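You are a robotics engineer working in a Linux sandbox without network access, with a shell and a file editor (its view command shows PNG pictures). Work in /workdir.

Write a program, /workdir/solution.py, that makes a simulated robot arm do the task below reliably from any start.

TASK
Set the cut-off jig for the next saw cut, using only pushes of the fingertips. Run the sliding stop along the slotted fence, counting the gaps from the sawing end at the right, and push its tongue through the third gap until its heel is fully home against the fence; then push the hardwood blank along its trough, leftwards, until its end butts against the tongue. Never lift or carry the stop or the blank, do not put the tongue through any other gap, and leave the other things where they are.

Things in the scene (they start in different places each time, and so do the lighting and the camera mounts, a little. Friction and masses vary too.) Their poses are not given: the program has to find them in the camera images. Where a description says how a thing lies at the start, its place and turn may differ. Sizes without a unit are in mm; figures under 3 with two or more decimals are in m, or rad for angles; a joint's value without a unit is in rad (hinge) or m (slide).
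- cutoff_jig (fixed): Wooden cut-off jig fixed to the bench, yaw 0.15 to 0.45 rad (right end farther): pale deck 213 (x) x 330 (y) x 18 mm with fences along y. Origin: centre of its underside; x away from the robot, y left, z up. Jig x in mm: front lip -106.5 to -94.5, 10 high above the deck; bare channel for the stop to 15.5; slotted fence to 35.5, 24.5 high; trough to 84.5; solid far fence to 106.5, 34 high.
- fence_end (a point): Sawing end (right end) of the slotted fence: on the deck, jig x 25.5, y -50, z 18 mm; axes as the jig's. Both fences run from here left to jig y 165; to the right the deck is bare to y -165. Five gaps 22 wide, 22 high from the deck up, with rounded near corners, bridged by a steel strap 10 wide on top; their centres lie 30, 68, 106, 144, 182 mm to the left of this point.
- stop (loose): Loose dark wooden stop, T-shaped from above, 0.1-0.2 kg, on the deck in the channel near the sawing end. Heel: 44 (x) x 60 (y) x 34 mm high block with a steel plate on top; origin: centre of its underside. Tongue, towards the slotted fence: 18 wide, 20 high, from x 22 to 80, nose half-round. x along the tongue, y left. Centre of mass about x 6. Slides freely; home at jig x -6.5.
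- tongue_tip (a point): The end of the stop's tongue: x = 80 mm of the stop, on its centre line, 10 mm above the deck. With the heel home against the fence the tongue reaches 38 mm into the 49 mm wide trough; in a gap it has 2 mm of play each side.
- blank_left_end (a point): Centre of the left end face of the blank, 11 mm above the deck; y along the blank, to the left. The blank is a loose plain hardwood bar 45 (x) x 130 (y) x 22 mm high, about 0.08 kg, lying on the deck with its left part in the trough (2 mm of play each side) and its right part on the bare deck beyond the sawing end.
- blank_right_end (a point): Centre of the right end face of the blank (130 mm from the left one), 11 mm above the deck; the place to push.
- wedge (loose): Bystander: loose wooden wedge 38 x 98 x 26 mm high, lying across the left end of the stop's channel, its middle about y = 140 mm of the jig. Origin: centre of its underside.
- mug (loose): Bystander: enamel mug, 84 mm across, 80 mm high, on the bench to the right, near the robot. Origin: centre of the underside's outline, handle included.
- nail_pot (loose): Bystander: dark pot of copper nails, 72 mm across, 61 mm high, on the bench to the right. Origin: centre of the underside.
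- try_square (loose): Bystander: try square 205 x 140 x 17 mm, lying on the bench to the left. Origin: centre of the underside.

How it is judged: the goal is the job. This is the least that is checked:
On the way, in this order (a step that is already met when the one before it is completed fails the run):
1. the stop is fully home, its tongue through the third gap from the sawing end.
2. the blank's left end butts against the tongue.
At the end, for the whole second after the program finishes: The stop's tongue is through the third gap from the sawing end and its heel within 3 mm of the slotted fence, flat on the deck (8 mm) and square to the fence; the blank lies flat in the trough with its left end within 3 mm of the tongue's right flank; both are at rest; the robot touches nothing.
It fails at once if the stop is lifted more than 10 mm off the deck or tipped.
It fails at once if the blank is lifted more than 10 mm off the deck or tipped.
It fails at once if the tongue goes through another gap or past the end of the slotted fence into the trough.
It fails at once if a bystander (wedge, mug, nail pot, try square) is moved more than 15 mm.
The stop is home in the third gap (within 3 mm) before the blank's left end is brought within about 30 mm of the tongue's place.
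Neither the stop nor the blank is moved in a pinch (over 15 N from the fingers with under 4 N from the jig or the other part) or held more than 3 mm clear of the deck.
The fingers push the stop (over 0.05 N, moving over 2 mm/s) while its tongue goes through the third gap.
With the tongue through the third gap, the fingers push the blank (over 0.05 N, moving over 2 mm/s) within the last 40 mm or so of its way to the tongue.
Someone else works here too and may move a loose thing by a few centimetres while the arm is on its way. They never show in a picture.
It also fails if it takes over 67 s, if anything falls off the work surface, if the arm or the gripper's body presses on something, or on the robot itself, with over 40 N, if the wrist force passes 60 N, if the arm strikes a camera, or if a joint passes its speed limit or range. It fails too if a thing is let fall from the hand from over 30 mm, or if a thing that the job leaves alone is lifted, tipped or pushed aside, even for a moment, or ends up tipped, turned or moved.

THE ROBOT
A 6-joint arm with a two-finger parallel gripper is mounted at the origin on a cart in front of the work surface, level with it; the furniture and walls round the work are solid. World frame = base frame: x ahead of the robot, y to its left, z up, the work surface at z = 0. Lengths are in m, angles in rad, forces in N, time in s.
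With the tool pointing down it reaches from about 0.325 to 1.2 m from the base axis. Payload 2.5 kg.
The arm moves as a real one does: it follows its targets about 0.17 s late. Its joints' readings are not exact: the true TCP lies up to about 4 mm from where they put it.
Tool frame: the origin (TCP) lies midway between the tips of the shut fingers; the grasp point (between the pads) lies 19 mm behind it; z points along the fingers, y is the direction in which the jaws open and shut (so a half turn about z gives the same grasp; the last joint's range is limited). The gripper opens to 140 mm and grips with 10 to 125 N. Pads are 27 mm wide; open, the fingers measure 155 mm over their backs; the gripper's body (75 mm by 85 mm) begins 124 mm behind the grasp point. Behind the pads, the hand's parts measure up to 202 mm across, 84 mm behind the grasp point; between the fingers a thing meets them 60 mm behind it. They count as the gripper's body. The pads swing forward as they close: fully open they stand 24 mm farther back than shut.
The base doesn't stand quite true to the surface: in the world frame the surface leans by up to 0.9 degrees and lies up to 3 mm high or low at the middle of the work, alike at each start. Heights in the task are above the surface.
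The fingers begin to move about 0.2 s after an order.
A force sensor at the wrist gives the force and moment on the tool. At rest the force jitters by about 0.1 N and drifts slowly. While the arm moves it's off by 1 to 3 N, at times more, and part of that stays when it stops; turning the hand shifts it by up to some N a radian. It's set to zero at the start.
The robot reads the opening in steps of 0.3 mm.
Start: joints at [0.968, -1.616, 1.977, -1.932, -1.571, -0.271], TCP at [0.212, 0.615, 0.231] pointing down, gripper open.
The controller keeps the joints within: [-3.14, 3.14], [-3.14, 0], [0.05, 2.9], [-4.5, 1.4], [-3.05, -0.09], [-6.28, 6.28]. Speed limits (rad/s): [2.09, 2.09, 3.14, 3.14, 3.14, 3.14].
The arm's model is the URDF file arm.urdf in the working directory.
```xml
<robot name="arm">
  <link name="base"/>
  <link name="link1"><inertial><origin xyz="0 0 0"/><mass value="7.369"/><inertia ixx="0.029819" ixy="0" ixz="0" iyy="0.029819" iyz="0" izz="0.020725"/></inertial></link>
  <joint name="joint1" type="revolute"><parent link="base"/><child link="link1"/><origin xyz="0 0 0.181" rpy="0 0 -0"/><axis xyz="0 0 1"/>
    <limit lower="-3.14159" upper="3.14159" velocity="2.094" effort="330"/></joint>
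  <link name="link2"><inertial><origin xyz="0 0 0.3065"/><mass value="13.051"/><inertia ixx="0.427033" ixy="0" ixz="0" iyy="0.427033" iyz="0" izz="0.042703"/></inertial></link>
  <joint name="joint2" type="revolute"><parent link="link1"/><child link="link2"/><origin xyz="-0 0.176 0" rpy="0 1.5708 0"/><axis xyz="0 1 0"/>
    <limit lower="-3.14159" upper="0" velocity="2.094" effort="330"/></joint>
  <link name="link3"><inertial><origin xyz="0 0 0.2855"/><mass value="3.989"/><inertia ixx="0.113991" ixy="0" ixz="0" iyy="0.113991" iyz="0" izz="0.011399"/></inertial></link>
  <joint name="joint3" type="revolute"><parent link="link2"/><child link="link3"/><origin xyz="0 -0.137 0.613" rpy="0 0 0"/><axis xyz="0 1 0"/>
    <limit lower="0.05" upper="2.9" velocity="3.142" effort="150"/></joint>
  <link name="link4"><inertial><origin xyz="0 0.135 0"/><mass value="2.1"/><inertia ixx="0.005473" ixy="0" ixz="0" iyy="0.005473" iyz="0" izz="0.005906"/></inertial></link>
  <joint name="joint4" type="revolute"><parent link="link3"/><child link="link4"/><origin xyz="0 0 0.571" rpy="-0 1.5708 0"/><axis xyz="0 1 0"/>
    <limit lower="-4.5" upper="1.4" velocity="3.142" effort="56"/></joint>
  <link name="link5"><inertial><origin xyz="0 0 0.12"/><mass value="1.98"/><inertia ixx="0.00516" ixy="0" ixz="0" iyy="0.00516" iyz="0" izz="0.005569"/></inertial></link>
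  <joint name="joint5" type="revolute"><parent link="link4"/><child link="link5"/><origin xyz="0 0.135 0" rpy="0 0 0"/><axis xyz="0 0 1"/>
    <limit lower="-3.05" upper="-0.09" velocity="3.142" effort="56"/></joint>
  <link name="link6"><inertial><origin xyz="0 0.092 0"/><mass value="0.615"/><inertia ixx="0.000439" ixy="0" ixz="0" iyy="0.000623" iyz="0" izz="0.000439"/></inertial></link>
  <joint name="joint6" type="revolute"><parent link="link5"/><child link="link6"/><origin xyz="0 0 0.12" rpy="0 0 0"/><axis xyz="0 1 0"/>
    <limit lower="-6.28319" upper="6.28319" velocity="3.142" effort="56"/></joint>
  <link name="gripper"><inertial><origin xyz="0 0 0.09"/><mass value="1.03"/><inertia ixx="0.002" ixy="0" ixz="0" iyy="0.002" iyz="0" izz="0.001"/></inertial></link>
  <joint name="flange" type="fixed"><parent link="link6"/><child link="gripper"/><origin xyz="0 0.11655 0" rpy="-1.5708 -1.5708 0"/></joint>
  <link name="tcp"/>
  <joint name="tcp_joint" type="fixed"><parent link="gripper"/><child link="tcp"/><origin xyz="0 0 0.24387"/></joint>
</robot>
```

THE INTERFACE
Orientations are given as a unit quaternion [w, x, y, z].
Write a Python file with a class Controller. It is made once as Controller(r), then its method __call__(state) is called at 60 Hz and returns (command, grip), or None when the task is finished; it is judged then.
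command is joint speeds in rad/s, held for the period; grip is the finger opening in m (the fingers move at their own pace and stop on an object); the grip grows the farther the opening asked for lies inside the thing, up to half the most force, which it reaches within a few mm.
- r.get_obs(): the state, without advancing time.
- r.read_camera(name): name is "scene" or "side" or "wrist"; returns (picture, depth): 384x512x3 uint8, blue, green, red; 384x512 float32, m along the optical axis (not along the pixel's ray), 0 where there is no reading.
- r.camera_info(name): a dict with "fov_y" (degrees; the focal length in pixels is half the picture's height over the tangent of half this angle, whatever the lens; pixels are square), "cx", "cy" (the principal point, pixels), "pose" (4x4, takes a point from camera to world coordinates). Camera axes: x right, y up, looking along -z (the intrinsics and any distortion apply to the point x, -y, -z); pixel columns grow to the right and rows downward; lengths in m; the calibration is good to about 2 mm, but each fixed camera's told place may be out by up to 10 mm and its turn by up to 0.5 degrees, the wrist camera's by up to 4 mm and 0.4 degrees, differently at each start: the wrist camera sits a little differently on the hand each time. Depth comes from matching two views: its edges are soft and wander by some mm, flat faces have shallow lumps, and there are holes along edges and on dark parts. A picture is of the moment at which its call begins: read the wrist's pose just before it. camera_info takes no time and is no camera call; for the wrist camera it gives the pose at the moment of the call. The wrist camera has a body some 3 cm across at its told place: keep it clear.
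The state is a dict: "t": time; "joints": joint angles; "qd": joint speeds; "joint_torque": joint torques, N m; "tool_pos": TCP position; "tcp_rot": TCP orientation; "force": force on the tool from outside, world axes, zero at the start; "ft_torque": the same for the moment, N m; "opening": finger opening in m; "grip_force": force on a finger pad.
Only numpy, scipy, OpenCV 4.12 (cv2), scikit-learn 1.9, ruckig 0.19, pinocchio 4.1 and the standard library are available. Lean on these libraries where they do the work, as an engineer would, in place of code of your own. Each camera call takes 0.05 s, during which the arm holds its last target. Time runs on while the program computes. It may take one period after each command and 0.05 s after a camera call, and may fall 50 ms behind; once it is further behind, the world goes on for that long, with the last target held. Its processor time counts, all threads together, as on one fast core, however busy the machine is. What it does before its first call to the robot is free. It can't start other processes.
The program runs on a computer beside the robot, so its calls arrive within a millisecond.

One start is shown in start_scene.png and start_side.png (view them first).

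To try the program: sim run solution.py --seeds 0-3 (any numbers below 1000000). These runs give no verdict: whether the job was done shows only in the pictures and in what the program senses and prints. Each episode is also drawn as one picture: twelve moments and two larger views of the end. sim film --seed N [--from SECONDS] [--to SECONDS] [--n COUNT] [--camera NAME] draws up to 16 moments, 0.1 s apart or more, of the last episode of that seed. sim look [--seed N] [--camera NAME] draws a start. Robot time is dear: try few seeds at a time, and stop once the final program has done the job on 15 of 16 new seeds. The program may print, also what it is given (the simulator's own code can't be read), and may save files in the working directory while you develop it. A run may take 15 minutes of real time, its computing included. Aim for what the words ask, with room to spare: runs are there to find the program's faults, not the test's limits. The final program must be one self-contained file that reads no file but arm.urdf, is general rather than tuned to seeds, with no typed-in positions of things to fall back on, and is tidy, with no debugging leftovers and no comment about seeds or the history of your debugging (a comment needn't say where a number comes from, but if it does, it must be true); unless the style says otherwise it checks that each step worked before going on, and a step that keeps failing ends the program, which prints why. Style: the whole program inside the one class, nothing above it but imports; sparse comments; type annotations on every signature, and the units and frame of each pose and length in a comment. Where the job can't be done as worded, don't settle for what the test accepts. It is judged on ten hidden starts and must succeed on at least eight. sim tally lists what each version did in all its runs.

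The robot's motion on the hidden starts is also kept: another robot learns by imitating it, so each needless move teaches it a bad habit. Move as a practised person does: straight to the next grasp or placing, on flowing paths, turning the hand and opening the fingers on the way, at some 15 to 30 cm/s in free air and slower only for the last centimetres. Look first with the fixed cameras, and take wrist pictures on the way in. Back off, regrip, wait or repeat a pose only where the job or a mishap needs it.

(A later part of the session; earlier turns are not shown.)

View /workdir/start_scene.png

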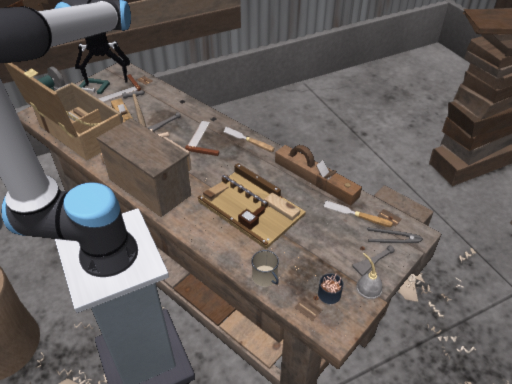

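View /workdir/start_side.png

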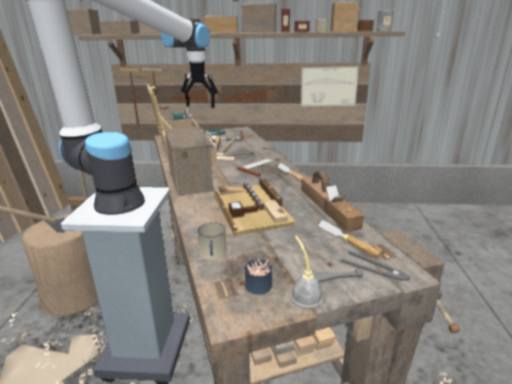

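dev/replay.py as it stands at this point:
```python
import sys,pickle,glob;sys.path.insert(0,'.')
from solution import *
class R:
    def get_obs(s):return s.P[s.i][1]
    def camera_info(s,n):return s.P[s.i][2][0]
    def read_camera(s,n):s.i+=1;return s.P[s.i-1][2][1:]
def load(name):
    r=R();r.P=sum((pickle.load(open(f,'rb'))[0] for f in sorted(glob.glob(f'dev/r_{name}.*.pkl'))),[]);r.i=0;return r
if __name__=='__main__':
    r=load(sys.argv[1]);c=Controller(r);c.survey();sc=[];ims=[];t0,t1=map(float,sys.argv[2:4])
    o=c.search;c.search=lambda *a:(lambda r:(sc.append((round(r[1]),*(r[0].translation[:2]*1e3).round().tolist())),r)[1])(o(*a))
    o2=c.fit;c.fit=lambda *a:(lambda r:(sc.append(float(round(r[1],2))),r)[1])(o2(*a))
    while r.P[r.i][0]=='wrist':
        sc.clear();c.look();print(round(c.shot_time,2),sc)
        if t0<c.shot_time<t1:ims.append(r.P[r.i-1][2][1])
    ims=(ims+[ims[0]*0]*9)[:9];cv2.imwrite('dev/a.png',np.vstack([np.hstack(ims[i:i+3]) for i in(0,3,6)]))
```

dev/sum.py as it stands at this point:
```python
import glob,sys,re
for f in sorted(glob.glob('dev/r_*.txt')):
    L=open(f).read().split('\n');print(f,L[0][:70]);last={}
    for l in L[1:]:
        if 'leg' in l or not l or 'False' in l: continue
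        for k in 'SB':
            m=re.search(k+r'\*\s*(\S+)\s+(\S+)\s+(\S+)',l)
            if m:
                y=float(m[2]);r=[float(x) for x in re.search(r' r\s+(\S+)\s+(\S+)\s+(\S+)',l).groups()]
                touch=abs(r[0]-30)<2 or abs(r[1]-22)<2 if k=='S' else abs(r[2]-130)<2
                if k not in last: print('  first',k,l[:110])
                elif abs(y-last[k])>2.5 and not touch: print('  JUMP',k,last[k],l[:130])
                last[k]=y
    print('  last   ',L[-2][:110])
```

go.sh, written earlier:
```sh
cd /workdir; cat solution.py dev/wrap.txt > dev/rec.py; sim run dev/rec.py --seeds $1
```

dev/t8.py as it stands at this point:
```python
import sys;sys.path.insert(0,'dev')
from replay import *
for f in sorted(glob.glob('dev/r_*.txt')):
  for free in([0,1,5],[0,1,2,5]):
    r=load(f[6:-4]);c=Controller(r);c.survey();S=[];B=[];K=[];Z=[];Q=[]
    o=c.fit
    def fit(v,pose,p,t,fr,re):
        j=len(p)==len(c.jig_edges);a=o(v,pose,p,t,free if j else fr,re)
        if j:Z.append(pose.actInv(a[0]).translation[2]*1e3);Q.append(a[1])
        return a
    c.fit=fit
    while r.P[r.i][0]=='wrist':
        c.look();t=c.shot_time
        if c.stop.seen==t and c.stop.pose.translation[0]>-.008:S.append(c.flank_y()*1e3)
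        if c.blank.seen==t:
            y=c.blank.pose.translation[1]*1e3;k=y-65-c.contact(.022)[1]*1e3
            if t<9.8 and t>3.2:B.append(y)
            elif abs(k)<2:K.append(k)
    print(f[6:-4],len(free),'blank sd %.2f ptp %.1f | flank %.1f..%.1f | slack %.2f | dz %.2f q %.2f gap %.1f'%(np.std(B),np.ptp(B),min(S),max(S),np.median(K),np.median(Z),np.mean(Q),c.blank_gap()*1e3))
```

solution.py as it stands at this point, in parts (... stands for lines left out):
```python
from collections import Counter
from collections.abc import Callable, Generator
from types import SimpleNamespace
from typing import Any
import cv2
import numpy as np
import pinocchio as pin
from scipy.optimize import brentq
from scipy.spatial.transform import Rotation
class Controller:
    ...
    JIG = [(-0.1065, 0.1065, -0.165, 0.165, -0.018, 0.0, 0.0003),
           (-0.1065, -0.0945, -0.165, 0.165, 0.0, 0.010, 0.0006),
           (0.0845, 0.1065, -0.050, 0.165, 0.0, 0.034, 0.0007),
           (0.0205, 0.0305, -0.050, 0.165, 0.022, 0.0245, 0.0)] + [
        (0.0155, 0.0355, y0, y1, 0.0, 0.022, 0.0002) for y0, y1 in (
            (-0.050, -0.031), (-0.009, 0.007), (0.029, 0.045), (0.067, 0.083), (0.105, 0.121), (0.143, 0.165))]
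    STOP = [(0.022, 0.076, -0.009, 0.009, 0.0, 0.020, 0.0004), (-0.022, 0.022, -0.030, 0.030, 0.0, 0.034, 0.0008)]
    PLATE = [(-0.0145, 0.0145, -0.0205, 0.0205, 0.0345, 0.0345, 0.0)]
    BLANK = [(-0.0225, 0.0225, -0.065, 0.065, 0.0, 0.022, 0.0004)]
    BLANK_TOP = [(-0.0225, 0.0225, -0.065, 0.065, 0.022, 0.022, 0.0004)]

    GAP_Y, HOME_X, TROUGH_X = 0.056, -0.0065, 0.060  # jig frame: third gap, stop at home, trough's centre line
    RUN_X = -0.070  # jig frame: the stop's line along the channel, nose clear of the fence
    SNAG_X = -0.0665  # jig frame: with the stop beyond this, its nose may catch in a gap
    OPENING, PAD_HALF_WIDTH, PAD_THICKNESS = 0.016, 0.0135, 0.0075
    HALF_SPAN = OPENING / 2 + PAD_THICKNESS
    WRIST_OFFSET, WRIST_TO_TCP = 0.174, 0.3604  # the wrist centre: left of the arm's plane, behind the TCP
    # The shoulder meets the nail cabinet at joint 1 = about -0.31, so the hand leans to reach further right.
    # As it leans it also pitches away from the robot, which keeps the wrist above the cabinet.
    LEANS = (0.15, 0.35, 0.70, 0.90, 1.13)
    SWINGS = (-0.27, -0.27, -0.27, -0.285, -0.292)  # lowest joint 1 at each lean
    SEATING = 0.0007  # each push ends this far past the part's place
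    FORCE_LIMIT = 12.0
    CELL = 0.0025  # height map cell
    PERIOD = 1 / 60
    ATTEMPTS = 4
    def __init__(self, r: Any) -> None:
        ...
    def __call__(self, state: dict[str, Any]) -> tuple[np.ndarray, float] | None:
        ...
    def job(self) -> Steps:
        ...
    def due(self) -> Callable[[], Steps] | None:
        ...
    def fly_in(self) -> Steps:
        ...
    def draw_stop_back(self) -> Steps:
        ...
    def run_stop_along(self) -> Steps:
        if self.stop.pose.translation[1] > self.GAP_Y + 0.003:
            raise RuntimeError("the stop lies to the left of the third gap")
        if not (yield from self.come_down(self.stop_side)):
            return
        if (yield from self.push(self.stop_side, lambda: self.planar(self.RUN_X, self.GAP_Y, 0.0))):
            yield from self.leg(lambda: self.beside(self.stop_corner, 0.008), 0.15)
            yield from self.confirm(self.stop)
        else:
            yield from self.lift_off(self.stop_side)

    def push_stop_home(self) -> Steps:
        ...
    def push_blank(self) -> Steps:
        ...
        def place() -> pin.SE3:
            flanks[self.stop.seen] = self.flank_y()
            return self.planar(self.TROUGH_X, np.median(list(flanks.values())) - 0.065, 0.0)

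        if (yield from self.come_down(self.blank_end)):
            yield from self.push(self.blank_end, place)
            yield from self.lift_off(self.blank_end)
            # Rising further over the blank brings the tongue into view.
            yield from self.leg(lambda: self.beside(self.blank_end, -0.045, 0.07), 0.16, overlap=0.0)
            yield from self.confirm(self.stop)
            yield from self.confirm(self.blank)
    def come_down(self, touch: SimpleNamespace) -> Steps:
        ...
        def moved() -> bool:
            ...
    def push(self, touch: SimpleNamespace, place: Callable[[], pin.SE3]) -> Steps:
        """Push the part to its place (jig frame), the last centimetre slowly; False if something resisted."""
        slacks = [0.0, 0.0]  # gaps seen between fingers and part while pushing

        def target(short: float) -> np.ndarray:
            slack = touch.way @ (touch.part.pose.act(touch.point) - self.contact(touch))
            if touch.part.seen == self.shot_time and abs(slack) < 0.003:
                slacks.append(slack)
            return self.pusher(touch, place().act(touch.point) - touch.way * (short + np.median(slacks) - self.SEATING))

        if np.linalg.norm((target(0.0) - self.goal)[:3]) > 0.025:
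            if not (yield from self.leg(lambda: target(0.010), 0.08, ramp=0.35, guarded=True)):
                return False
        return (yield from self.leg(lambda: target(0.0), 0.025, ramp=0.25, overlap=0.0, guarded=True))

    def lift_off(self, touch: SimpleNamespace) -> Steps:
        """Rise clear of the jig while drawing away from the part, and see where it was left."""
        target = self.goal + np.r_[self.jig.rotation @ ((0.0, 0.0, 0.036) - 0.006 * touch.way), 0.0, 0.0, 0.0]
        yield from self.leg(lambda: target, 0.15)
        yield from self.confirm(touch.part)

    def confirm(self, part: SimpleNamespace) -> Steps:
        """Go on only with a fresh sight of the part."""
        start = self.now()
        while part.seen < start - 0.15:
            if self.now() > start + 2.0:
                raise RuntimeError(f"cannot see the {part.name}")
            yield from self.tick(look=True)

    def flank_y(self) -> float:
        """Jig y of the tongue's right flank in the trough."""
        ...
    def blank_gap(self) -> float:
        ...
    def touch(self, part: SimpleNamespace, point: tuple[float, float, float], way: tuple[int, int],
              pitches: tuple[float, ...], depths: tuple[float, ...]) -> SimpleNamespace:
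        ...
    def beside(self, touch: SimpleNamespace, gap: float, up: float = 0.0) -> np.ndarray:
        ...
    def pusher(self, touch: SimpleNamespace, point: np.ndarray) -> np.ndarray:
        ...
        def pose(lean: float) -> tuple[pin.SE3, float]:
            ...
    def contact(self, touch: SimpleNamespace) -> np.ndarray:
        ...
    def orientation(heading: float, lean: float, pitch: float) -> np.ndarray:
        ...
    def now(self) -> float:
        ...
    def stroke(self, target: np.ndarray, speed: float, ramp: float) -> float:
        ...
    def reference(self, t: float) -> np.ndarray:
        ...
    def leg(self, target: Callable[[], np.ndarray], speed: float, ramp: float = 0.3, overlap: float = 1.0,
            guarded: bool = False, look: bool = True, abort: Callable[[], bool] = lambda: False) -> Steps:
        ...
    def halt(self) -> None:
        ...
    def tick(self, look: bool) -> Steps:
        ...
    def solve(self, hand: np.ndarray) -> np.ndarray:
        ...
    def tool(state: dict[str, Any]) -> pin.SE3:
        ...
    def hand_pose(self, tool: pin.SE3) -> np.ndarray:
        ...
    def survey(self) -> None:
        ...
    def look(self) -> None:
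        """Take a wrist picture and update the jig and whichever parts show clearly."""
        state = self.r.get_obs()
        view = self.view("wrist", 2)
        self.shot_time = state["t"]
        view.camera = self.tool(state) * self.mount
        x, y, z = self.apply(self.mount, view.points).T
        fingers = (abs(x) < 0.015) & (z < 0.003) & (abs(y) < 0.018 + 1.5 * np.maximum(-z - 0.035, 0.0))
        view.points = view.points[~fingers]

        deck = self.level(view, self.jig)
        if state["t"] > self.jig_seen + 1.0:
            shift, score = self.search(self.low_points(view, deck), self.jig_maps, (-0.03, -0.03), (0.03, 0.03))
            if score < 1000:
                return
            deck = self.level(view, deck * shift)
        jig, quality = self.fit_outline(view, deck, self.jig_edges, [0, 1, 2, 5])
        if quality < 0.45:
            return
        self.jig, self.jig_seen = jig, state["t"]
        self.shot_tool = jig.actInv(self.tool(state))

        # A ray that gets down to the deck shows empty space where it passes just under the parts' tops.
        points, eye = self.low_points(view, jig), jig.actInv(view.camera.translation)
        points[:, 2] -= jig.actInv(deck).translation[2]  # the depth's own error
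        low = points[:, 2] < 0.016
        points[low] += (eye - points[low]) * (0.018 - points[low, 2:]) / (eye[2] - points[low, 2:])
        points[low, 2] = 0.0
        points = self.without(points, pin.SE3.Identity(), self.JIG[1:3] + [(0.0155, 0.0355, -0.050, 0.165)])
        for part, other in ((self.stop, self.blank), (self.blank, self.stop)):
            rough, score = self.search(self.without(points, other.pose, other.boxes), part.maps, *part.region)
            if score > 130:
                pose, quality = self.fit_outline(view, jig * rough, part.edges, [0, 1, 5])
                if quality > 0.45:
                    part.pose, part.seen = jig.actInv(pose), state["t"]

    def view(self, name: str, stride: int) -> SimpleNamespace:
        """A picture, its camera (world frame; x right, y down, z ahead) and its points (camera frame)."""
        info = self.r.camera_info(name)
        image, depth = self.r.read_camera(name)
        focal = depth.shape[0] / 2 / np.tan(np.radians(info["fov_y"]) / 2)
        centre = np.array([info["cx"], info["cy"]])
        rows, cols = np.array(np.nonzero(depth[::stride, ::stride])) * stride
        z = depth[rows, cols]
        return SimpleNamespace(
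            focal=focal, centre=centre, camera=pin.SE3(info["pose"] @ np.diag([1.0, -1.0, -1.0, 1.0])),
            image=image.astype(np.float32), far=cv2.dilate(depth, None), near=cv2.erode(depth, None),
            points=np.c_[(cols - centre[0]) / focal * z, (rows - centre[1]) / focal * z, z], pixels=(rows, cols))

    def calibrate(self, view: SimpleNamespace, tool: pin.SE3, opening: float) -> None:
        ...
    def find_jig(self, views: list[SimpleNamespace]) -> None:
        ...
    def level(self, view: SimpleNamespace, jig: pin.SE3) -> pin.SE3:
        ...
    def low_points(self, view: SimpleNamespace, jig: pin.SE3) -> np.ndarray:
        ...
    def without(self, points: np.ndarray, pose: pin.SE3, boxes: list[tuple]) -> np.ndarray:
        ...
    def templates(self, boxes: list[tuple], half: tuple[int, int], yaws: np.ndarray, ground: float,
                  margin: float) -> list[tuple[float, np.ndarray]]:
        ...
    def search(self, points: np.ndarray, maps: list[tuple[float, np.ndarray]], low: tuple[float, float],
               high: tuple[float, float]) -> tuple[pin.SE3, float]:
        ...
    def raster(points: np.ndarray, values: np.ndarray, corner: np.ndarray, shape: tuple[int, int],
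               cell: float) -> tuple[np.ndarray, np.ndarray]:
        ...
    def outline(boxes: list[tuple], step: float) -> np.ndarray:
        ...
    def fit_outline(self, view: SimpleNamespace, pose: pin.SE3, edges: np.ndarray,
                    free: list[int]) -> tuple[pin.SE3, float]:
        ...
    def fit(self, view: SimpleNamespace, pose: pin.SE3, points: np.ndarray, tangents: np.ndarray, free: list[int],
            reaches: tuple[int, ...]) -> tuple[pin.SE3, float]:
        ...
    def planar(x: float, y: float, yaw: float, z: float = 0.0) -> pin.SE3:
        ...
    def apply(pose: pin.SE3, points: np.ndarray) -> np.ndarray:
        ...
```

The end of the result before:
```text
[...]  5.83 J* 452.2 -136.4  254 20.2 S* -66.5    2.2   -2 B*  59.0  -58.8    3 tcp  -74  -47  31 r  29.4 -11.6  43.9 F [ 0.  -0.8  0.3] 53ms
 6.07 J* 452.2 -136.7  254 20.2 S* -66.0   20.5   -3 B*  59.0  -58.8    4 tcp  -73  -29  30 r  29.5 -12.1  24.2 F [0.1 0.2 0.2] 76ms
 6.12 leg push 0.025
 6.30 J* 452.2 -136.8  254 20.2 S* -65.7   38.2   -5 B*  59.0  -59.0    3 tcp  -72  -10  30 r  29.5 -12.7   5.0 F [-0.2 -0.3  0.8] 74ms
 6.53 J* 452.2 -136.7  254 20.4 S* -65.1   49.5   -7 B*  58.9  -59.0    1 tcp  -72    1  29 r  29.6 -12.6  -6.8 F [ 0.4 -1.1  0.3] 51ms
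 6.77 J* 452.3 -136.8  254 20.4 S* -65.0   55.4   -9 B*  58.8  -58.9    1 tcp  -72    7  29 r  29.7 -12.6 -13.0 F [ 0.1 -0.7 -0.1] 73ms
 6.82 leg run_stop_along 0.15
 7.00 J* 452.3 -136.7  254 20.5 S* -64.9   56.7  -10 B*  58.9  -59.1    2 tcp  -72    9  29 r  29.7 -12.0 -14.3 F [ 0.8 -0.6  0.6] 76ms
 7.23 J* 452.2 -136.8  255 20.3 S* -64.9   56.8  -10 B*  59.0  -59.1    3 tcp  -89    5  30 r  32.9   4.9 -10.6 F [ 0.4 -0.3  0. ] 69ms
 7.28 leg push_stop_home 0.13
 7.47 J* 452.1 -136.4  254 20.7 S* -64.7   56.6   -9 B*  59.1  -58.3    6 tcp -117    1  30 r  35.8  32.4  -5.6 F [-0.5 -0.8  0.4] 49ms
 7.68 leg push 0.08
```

```bash
cd /workdir; cut -c1-135 dev/r_597_397.txt | sed -n 24,56p; sed -i 's/for free in(\[0,1,5\],\[0,1,2,5\])/for free in([0,1,2,5],[0,1,2,3,4,5])/; s/c.contact(.022)/c.contact(c.blank_end)/; s/S.append(c.flank_y()\*1e3)/S.append(c.flank_y()*1e3);X.append(c.stop.pose.translation[0]*1e3)/; s/S=\[\];/S=[];X=[];/; s/c.blank_gap()\*1e3))/c.blank_gap()*1e3),"x %.1f..%.1f"%(min(X),max(X)))/' dev/t8.py; OMP_NUM_THREADS=1 python3 dev/t8.py; python3 dev/replay.py 597_397 8.9 11 >/dev/null
```

View /workdir/dev/a.png

```text
 6.30 J* 593.3 -104.8  159 18.3 S* -68.4   30.0   -8 B*  59.6  -51.3    3 tcp  -71  -17  26 r  29.8 -17.2  17.9 F [ 0.1 -0.5  0.7] 75ms
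 6.53 J* 593.4 -105.6  159 18.4 S* -68.2   46.4   -9 B*  59.6  -51.2    3 tcp  -70   -0  26 r  29.9 -17.4   1.0 F [-0.1 -0.2 -0.5] 73ms
 6.77 J* 593.4 -106.0  159 18.4 S* -68.2   54.7   -9 B*  59.6  -51.2    4 tcp  -70    8  25 r  29.9 -17.4  -7.7 F [-0.5 -0.1 -0.2] 70ms
 6.87 leg run_stop_along 0.15
 7.00 J* 593.5 -106.4  159 18.6 S* -68.2   57.4  -10 B*  59.6  -51.1    4 tcp  -70   11  25 r  29.9 -17.3 -10.4 F [-0.2 -0.   0. ] 66ms
 7.23 J* 592.6 -106.6  156 18.7 S* -69.0   57.1   -5 B*  59.1  -50.9  -14 tcp  -81    9  26 r  31.9  -7.4  -7.5 F [ 1.2 -0.5 -0.5] 63ms
 7.28 leg push_stop_home 0.13
 7.47 J* 592.9 -106.3  157 18.8 S* -68.6   57.0   -6 B*  57.8  -51.1    5 tcp -111    5  26 r  34.9  23.0  -4.0 F [-0.   0.2  0.1] 62ms
 7.70 J* 593.4 -106.2  161 18.5 S* -68.4   57.9   -8 B*  59.5  -49.4    5 tcp -124   18  26 r  22.8  36.1 -15.6 F [-1.3 -0.2 -0.3] 45ms
 7.75 leg push 0.08
 7.93 J* 593.6 -106.1  160 18.4 S* -68.3   57.6    6 B*  59.7  -51.2    6 tcp -122   44  25 r  -2.6  33.8 -43.5 F [-0.  -1.2  0.3] 68ms
 8.17 J* 594.3 -106.3  161 18.6 S* -68.5   57.3   -5 B*  59.0  -51.1   -0 tcp -113   54  24 r -12.8  24.9 -53.8 F [-1.   1.   0.9] 72ms
 8.40 J* 594.3 -106.4  161 18.8 S* -53.6   57.7    1 B*  60.0  -51.0    4 tcp  -96   55  24 r -13.0  21.9 -54.5 F [-1.9  0.1  0.8] 70ms
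 8.53 leg push 0.025
 8.63 J* 594.7 -106.3  161 19.9 S* -34.5   57.5    6 B   60.0  -21.0    4 tcp  -77   55  23 r -12.8  22.0 -24.4 F [-1.3  0.6  0.9] 59ms
 8.87 J* 594.1 -106.2  160 19.2 S* -17.3   56.8    5 B   60.0  -21.0    4 tcp  -59   54  24 r -12.9  22.0 -23.9 F [-0.7 -0.2 -0.2] 67ms
 9.08 J* 593.7 -106.4  160 18.9 S*  -8.7   56.7    7 B   60.0  -21.0    4 tcp  -51   55  25 r -12.8  22.1 -23.7 F [-0.4 -0.1 -0.2] 56ms
 9.18 leg lift_off 0.15
 9.30 J* 593.4 -106.4  159 18.6 S*  -6.4   56.6    3 B   60.0  -21.0    4 tcp  -48   55  25 r -13.0  21.6 -23.9 F [-5.2  0.   4.6] 45ms
 9.43 leg come_down 0.22
 9.53 J* 593.2 -106.7  160 19.7 S*  -6.6   56.7    4 B   60.0  -21.0    4 tcp  -49   55  33 r -12.2  25.7 -23.1 F [-0.5  0.4 -0.8] 61ms
 9.77 J* 594.1 -107.9  160 19.2 S*  -6.7   56.8    5 B*  60.8  -50.5   22 tcp  -49   51  56 r  -4.1  33.7 -44.5 F [-1.1 -0.   0.2] 52ms
10.00 J* 595.7 -108.1  165 20.1 S*  -6.1   57.9    3 B*  59.9  -49.9    2 tcp  -32   22  61 r  28.1  18.9 -12.1 F [1.  1.5 0.3] 64ms
10.23 J* 595.2 -107.4  163 18.7 S*  -5.1   57.2   -1 B*  59.8  -46.9  -23 tcp   -3  -21  64 r  73.7  -9.0  38.4 F [-1.3 -1.2  0.5] 54ms
leg TRUTH blank 0.0956497466125485
10.47 J* 595.0 -107.7  161 18.0 S*  -4.7   57.7    1 B*  60.6  -51.3   -9 tcp   26  -64  67 r 121.1 -36.4  82.1 F [-0.6  0.5  0.6] 63ms
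10.58 leg come_down 0.13
10.68 J* 595.3 -107.1  155 17.8 S   -4.7   57.7    1 B*  60.1  -49.6    5 tcp   47 -113  68 r 174.4 -56.2 138.9 F [-0.2  1.2 -0.5] 57ms
10.90 J* 594.1 -106.3  156 16.2 S   -4.7   57.7    1 B*  60.4  -51.1    9 tcp   56 -142  64 r 203.0 -66.1 167.1 F [ 0.6 -0.6  0.1] 47ms
10.98 leg push 0.08
11.13 J* 594.2 -104.9  157 16.7 S   -4.7   57.7    1 B*  60.2  -50.9    7 tcp   57 -145  38 r 189.2 -76.1 153.6 F [-0.6  0.8 -0.2] 66ms
11.37 J* 593.8 -104.3  158 17.1 S   -4.7   57.7    1 B*  60.2  -51.1    8 tcp   56 -140  19 r 171.4 -82.6 135.4 F [-0.1 -0.4 -0.9] 61ms
11.43 leg push 0.025
452_377 4 blank sd 0.27 ptp 1.1 | flank 47.1..52.3 | slack -0.38 | dz -0.12 q 0.87 gap -0.0 x -8.0..-6.1
452_377 6 blank sd 0.24 ptp 1.2 | flank 47.2..49.0 | slack -0.14 | dz -0.34 q 0.88 gap 0.0 x -7.9..-6.3
527_582 4 blank sd 0.11 ptp 0.5 | flank 47.9..49.0 | slack -0.17 | dz -0.06 q 0.87 gap -0.2 x -6.6..-6.1
527_582 6 blank sd 0.16 ptp 0.8 | flank 48.1..49.3 | slack -0.04 | dz -0.09 q 0.87 gap -0.1 x -6.7..-6.1
597_397 4 blank sd 0.62 ptp 3.1 | flank 44.6..49.1 | slack -0.11 | dz 0.45 q 0.81 gap -0.9 x -6.9..-4.7
597_397 6 blank sd 0.71 ptp 3.4 | flank 44.9..49.5 | slack 0.17 | dz 0.22 q 0.82 gap -0.9 x -6.9..-5.2
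```

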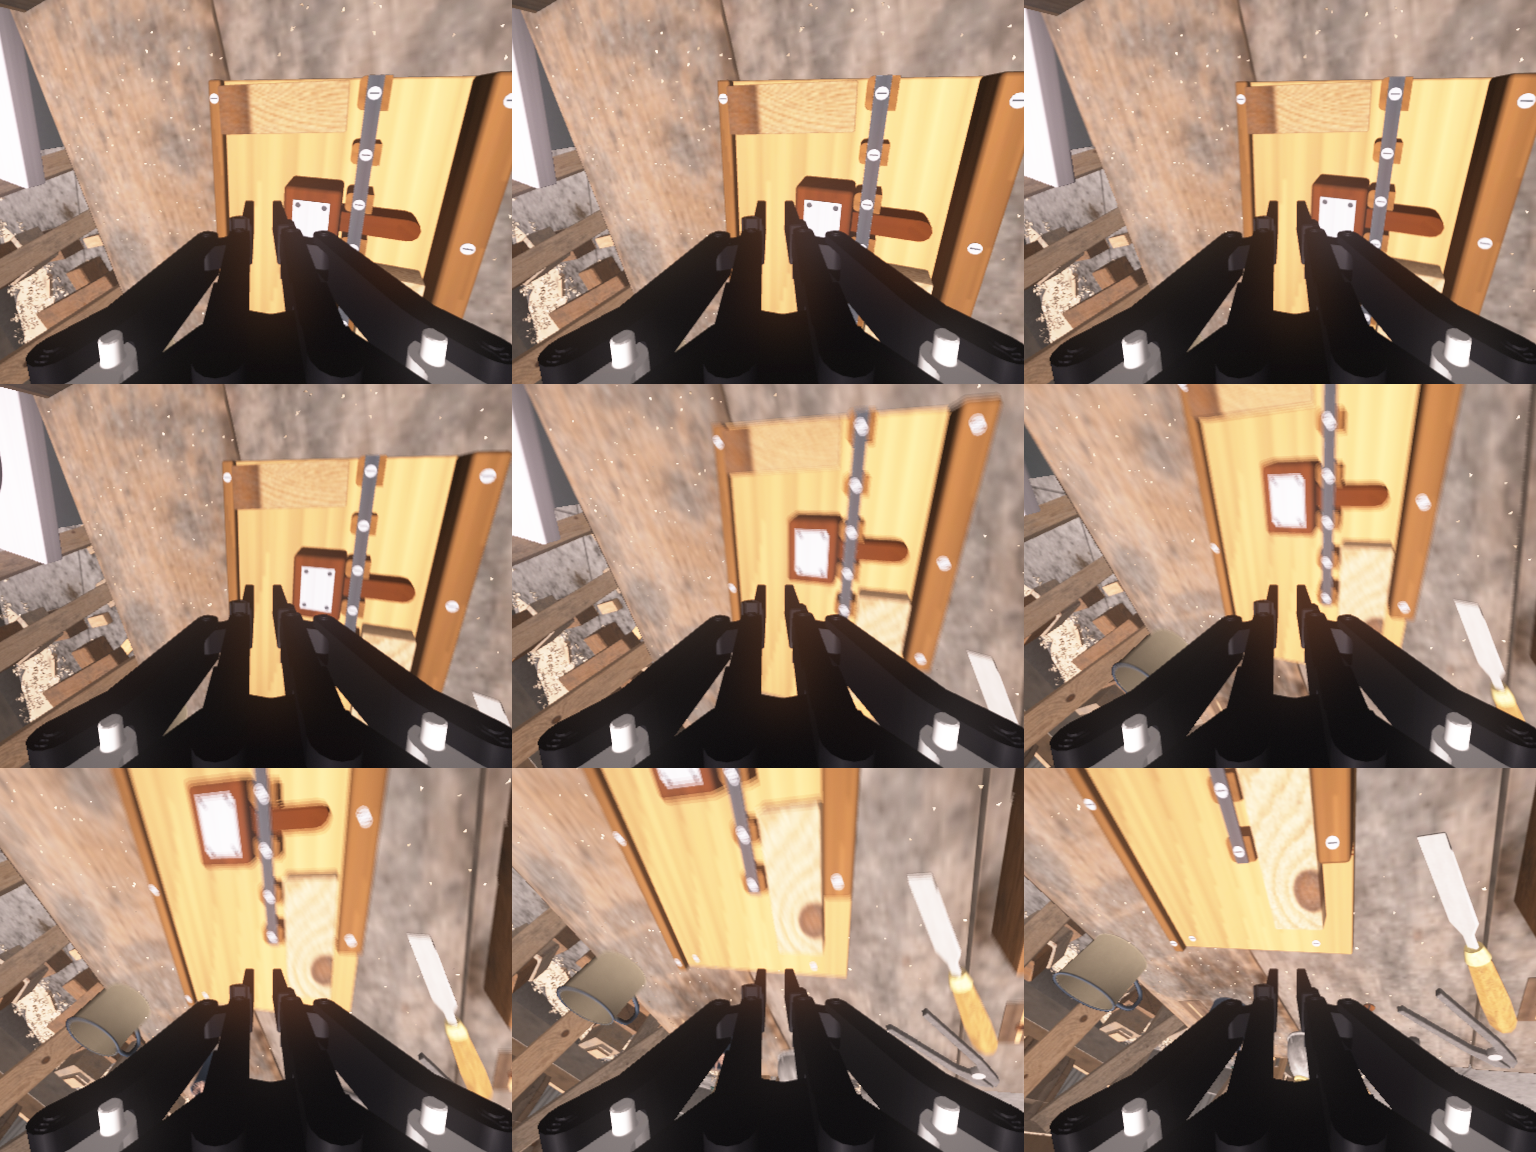

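```bash
cd /workdir; python3 - <<'E'
s=open('solution.py').read()
old=s[s.index("        for part, other in ((self.stop"):s.index("    def view(self")]
s=s.replace(old,'''        jacobian = pin.computeFrameJacobian(self.model, self.data, np.array(state["joints"]), self.tcp)
        sharp = np.linalg.norm((jacobian @ state["qd"]).reshape(2, 3), axis=1) @ (1.0, 0.2) < 0.12
        for part, other in ((self.stop, self.blank), (self.blank, self.stop)):
            rough, score = self.search(self.without(points, other.pose, other.boxes), part.maps, *part.region)
            if score < 130:
                continue
            pose, quality = self.fit_outline(view, jig * rough, part.edges, [0, 1, 5])
            if quality < 0.45:
                continue
            # A blurred or partial view only counts if it shows a real move.
            pose = jig.actInv(pose)
            if sharp and score > 220 or part.seen < 0 or np.linalg.norm(pose.translation - part.pose.translation) > 0.004:
                part.pose = pose
            part.seen = state["t"]

''')
s=s.replace('''    def confirm(self, part: SimpleNamespace) -> Steps:
        """Go on only with a fresh sight of the part."""
        start = self.now()
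        while part.seen < start - 0.15:
            if self.now() > start + 2.0:''','''    def confirm(self, part: SimpleNamespace, after: float = -0.15) -> Steps:
        """Go on only with a sight of the part from later than `after` from now."""
        start = self.now()
        while part.seen < start + after:
            if self.now() > start + 2.0:''')
s=s.replace("            yield from self.confirm(self.stop)\n            yield from self.confirm(self.blank)\n","            yield from self.confirm(self.blank, after=0.12)\n            yield from self.confirm(self.stop)\n")
old=s[s.index("        slacks = [0.0, 0.0]"):s.index("        if np.linalg.norm((target(0.0)")]
s=s.replace(old,'''        slacks = [0.0, 0.0]  # gaps seen between fingers and part while pushing
        steer = np.zeros(3)  # jig frame: makes up for the running stop's slip towards the fence

        def target(short: float) -> np.ndarray:
            offset = touch.part.pose.act(touch.point) - self.contact(touch)
            if touch.part.seen == self.shot_time and abs(offset @ touch.way) < 0.003:
                slacks.append(offset @ touch.way)
                if touch is self.stop_side:
                    steer[0] = -np.clip(offset[0], 0.0, 0.006)
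            along = short + np.median(slacks) - self.SEATING
            return self.pusher(touch, place().act(touch.point) - along * touch.way + steer)

''')
s=s.replace("RUN_X = -0.070 ","RUN_X = -0.0705 ")
open('solution.py','w').write(s)
E
sed -i 's/for free in(\[0,1,2,5\],\[0,1,2,3,4,5\])/for free in([0,1,2,5],)/' dev/t8.py; OMP_NUM_THREADS=1 python3 dev/t8.py; rm dev/r_*; sh dev/go.sh 15,16,57 | grep -v -e printed -e drawn; python3 dev/sum.py; cut -c1-135 dev/r_452_377.txt | sed -n 15,45p
```

```text
452_377 4 blank sd 0.26 ptp 0.8 | flank 47.1..49.0 | slack -0.38 | dz -0.12 q 0.87 gap -1.5 x -7.8..-6.1
527_582 4 blank sd 0.03 ptp 0.1 | flank 48.3..49.0 | slack -0.17 | dz -0.06 q 0.87 gap -0.1 x -6.6..-6.2
597_397 4 blank sd 0.31 ptp 1.2 | flank 44.6..48.3 | slack -0.11 | dz 0.45 q 0.81 gap -0.6 x -6.6..-6.1
seed 15: ran (15.0 s)
  peaks (forces smoothed over 0.04 s; joint_speed as a share of its limit): {'wrist_N': 5.9, 'joint_speed': 0.23}
    Done: heel 0.2 mm from the fence, blank -0.3 mm from the tongue, as seen by the wrist camera
    597_397 legs 16 failed 0 minq1 -0.275
seed 16: ran (15.18 s, 0.1 s of it while the program computed)
  peaks (forces smoothed over 0.04 s; joint_speed as a share of its limit): {'wrist_N': 2.63, 'joint_speed': 0.3}
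    Done: heel -0.2 mm from the fence, blank 0.1 mm from the tongue, as seen by the wrist camera
    452_377 legs 16 failed 0 minq1 -0.289
seed 57: ran (15.36 s, 0.19 s of it while the program computed)
  peaks (forces smoothed over 0.04 s; joint_speed as a share of its limit): {'wrist_N': 3.09, 'joint_speed': 0.22}
    Done: heel -0.2 mm from the fence, blank -0.2 mm from the tongue, as seen by the wrist camera
    512_367 legs 16 failed 0 minq1 -0.282
3 run
dev/r_452_377.txt 0.15 survey  452.5 -122.5  225 |  -70.5  -58.0    0 |   60.0  -58.0   
  first B  2.57 J* 454.2 -138.7  256 20.8 S  -70.5  -58.0    0 B*  59.6  -58.7   12 tcp    1  241 213 r -251.3  -9.9 -18
  first S  3.03 J* 453.6 -137.9  256 20.2 S* -69.5  -64.6   25 B*  59.6  -58.7   12 tcp  -11  103 188 r -79.7  20.3  -0.
  last    13.63 J* 452.3 -137.0  253 19.8 S*  -6.3   58.0   -2 B*  61.2  -16.2   -4 tcp   57  -55  87 r 128.5 -62.1 126.
dev/r_512_367.txt 0.23 survey  512.5 -132.5  225 |  -70.5  -55.0    0 |   60.0  -73.0   
  first B  3.00 J* 513.0 -130.8  250 19.6 S  -70.5  -55.0    0 B*  59.8  -79.6   10 tcp   -3  160 206 r -160.5  -7.1 -11
  first S  3.47 J* 512.9 -130.4  249 19.3 S* -69.8  -57.9   22 B*  59.8  -79.6   10 tcp  -25   58 165 r -54.2  14.8  -3.
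  last    13.80 J* 512.4 -129.1  247 19.2 S*  -6.3   57.5    2 B*  61.6  -16.2   -7 tcp   58  -55  86 r 122.7 -66.3 119.
dev/r_597_397.txt 0.15 survey  597.5 -102.5  150 |  -70.5  -49.0    0 |   60.0  -40.0   
  first B  2.98 J* 593.9 -112.5  160 20.4 S  -70.5  -49.0    0 B*  61.7  -47.6   16 tcp   -7  167 202 r -182.0 -22.6 -11
  first S  3.45 J* 593.1 -109.2  160 18.3 S* -69.5  -60.3   10 B*  61.7  -47.6   16 tcp  -27   56 166 r -70.7   1.2  12.
  JUMP B -47.6  4.38 J* 593.9 -107.2  159 17.0 S* -69.4  -58.5   -4 B*  59.8  -51.0    8 tcp  -72 -115  83 r  78.5  18.1 160.7 F [-0.2 -1.2 -0.4]
  last    13.55 J* 593.9 -105.8  158 18.6 S*  -6.7   57.2    9 B*  60.6  -16.1   -8 tcp   58  -53  84 r 113.2 -70.1 109.
 4.48 leg push 0.08
 4.67 J* 452.1 -135.6  255 20.0 S* -69.5  -64.9   32 B*  59.2  -59.0    6 tcp  -78 -129  45 r  55.4   4.0 146.3 F [-0.6 -0.7  0.2] 48ms
 4.90 J* 452.1 -135.9  257 20.0 S* -69.7  -64.5   31 B*  59.1  -58.9    3 tcp  -78 -120  35 r  32.5  -8.5 121.8 F [ 0.6 -0.8  0. ] 63ms
 5.13 J* 452.1 -135.9  255 20.2 S* -68.0  -51.1   -4 B*  59.1  -58.9    3 tcp  -77 -103  34 r  29.3  -9.3 102.7 F [ 0.3 -0.5  1. ] 68ms
 5.37 J* 452.2 -136.1  256 20.2 S* -68.6  -33.5   -3 B*  59.1  -58.9    3 tcp  -77  -85  33 r  29.3 -10.1  83.0 F [-0.6 -0.1  0.3] 52ms
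 5.60 J* 452.2 -136.4  255 20.2 S* -68.6  -15.6   -7 B*  59.1  -58.9    3 tcp  -77  -66  32 r  29.4 -10.8  63.3 F [-0.2 -0.7  0.6] 48ms
 5.83 J* 452.2 -136.4  255 20.3 S* -68.9    2.1   -4 B*  59.1  -58.9    3 tcp  -77  -48  31 r  29.4 -11.2  44.1 F [ 0.  -0.8  0.3] 74ms
 6.07 J* 452.2 -136.7  254 20.3 S* -69.0   20.3   -6 B*  59.1  -58.9    3 tcp  -77  -29  30 r  29.5 -11.6  24.4 F [0.2 0.2 0.2] 69ms
 6.12 leg push 0.025
 6.30 J* 452.2 -136.8  254 20.3 S* -69.0   38.3  -16 B*  59.1  -58.9    3 tcp  -77  -10  30 r  29.7 -11.7   5.4 F [-0.2 -0.3  0.8] 66ms
 6.53 J* 452.2 -136.7  254 20.4 S* -69.0   49.8  -27 B*  58.9  -59.0    2 tcp  -77    1  29 r  29.9 -11.5  -6.7 F [ 0.4 -1.2  0.3] 72ms
 6.77 J* 452.3 -136.8  254 20.5 S* -69.1   55.6  -33 B*  58.8  -59.0    1 tcp  -77    7  29 r  29.9 -11.4 -12.8 F [ 0.1 -0.7 -0. ] 75ms
 6.82 leg run_stop_along 0.15
 7.00 J* 452.3 -136.8  254 20.5 S* -69.2   57.0  -36 B*  58.9  -59.0    2 tcp  -78    9  29 r  30.0 -10.7 -14.2 F [ 0.8 -0.6  0.6] 71ms
 7.23 J* 452.3 -136.9  255 20.2 S* -69.2   57.0  -36 B*  58.9  -59.0    2 tcp  -95    6  30 r  32.7   6.5 -10.9 F [ 0.4 -0.4  0. ] 51ms
 7.28 leg push_stop_home 0.13
 7.47 J* 452.2 -136.5  254 20.7 S* -69.0   56.8  -34 B*  59.0  -58.0    6 tcp -122    3  30 r  34.7  33.7  -6.7 F [-0.6 -0.8  0.4] 70ms
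 7.68 leg push 0.08
 7.70 J* 452.3 -136.5  254 20.7 S* -69.0   56.8  -34 B*  59.0  -58.0    6 tcp -126   17  29 r  20.8  37.7 -21.0 F [ 0.8 -0.5 -0.5] 66ms
 7.93 J* 452.3 -136.9  255 20.8 S* -69.0   56.8  -34 B*  59.0  -58.0    6 tcp -121   43  28 r  -4.4  32.5 -47.5 F [ 0.1 -0.1 -0.2] 69ms
 8.17 J* 452.4 -136.8  255 20.8 S* -66.2   57.6  -20 B*  59.0  -58.0    6 tcp -108   51  28 r -11.8  22.3 -56.4 F [-0.7 -0.2  0.2] 50ms
 8.40 J* 452.4 -136.9  254 20.6 S* -48.5   58.2   -0 B   59.0  -58.0    6 tcp  -90   52  28 r -11.2  22.0 -56.9 F [-0.7 -0.4  1.8] 49ms
 8.48 leg push 0.025
 8.63 J* 452.3 -137.0  254 20.7 S* -29.9   58.0    4 B   59.0  -58.0    6 tcp  -71   52  27 r -11.2  21.9 -57.2 F [-0.5  0.1  2. ] 71ms
 8.87 J* 452.3 -136.9  254 20.6 S* -15.1   57.7    5 B   59.0  -58.0    6 tcp  -56   52  27 r -11.3  21.8 -57.4 F [ 0.4 -0.8  1.5] 45ms
 9.08 J* 452.3 -137.0  253 20.7 S*  -8.4   57.7    6 B   59.0  -58.0    6 tcp  -49   52  27 r -11.4  21.8 -57.7 F [0.1 0.3 2.1] 61ms
 9.13 leg lift_off 0.15
 9.30 J* 452.3 -137.0  253 20.6 S*  -6.5   57.6    6 B   59.0  -58.0    6 tcp  -47   52  27 r -11.5  21.8 -57.7 F [-0.9 -0.5  0.7] 41ms
 9.38 leg come_down 0.22
 9.53 J* 452.3 -137.1  253 20.5 S*  -6.6   57.6    5 B   59.0  -58.0    6 tcp  -50   52  42 r  -6.1  29.2 -52.3 F [ 0.7  0.4 -0.4] 42ms
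 9.77 J* 452.3 -137.1  253 20.4 S*  -6.6   57.6    5 B*  59.0  -58.0    6 tcp  -47   42  61 r  12.0  33.7 -33.8 F [-0.3  0.6  0.6] 67ms
```

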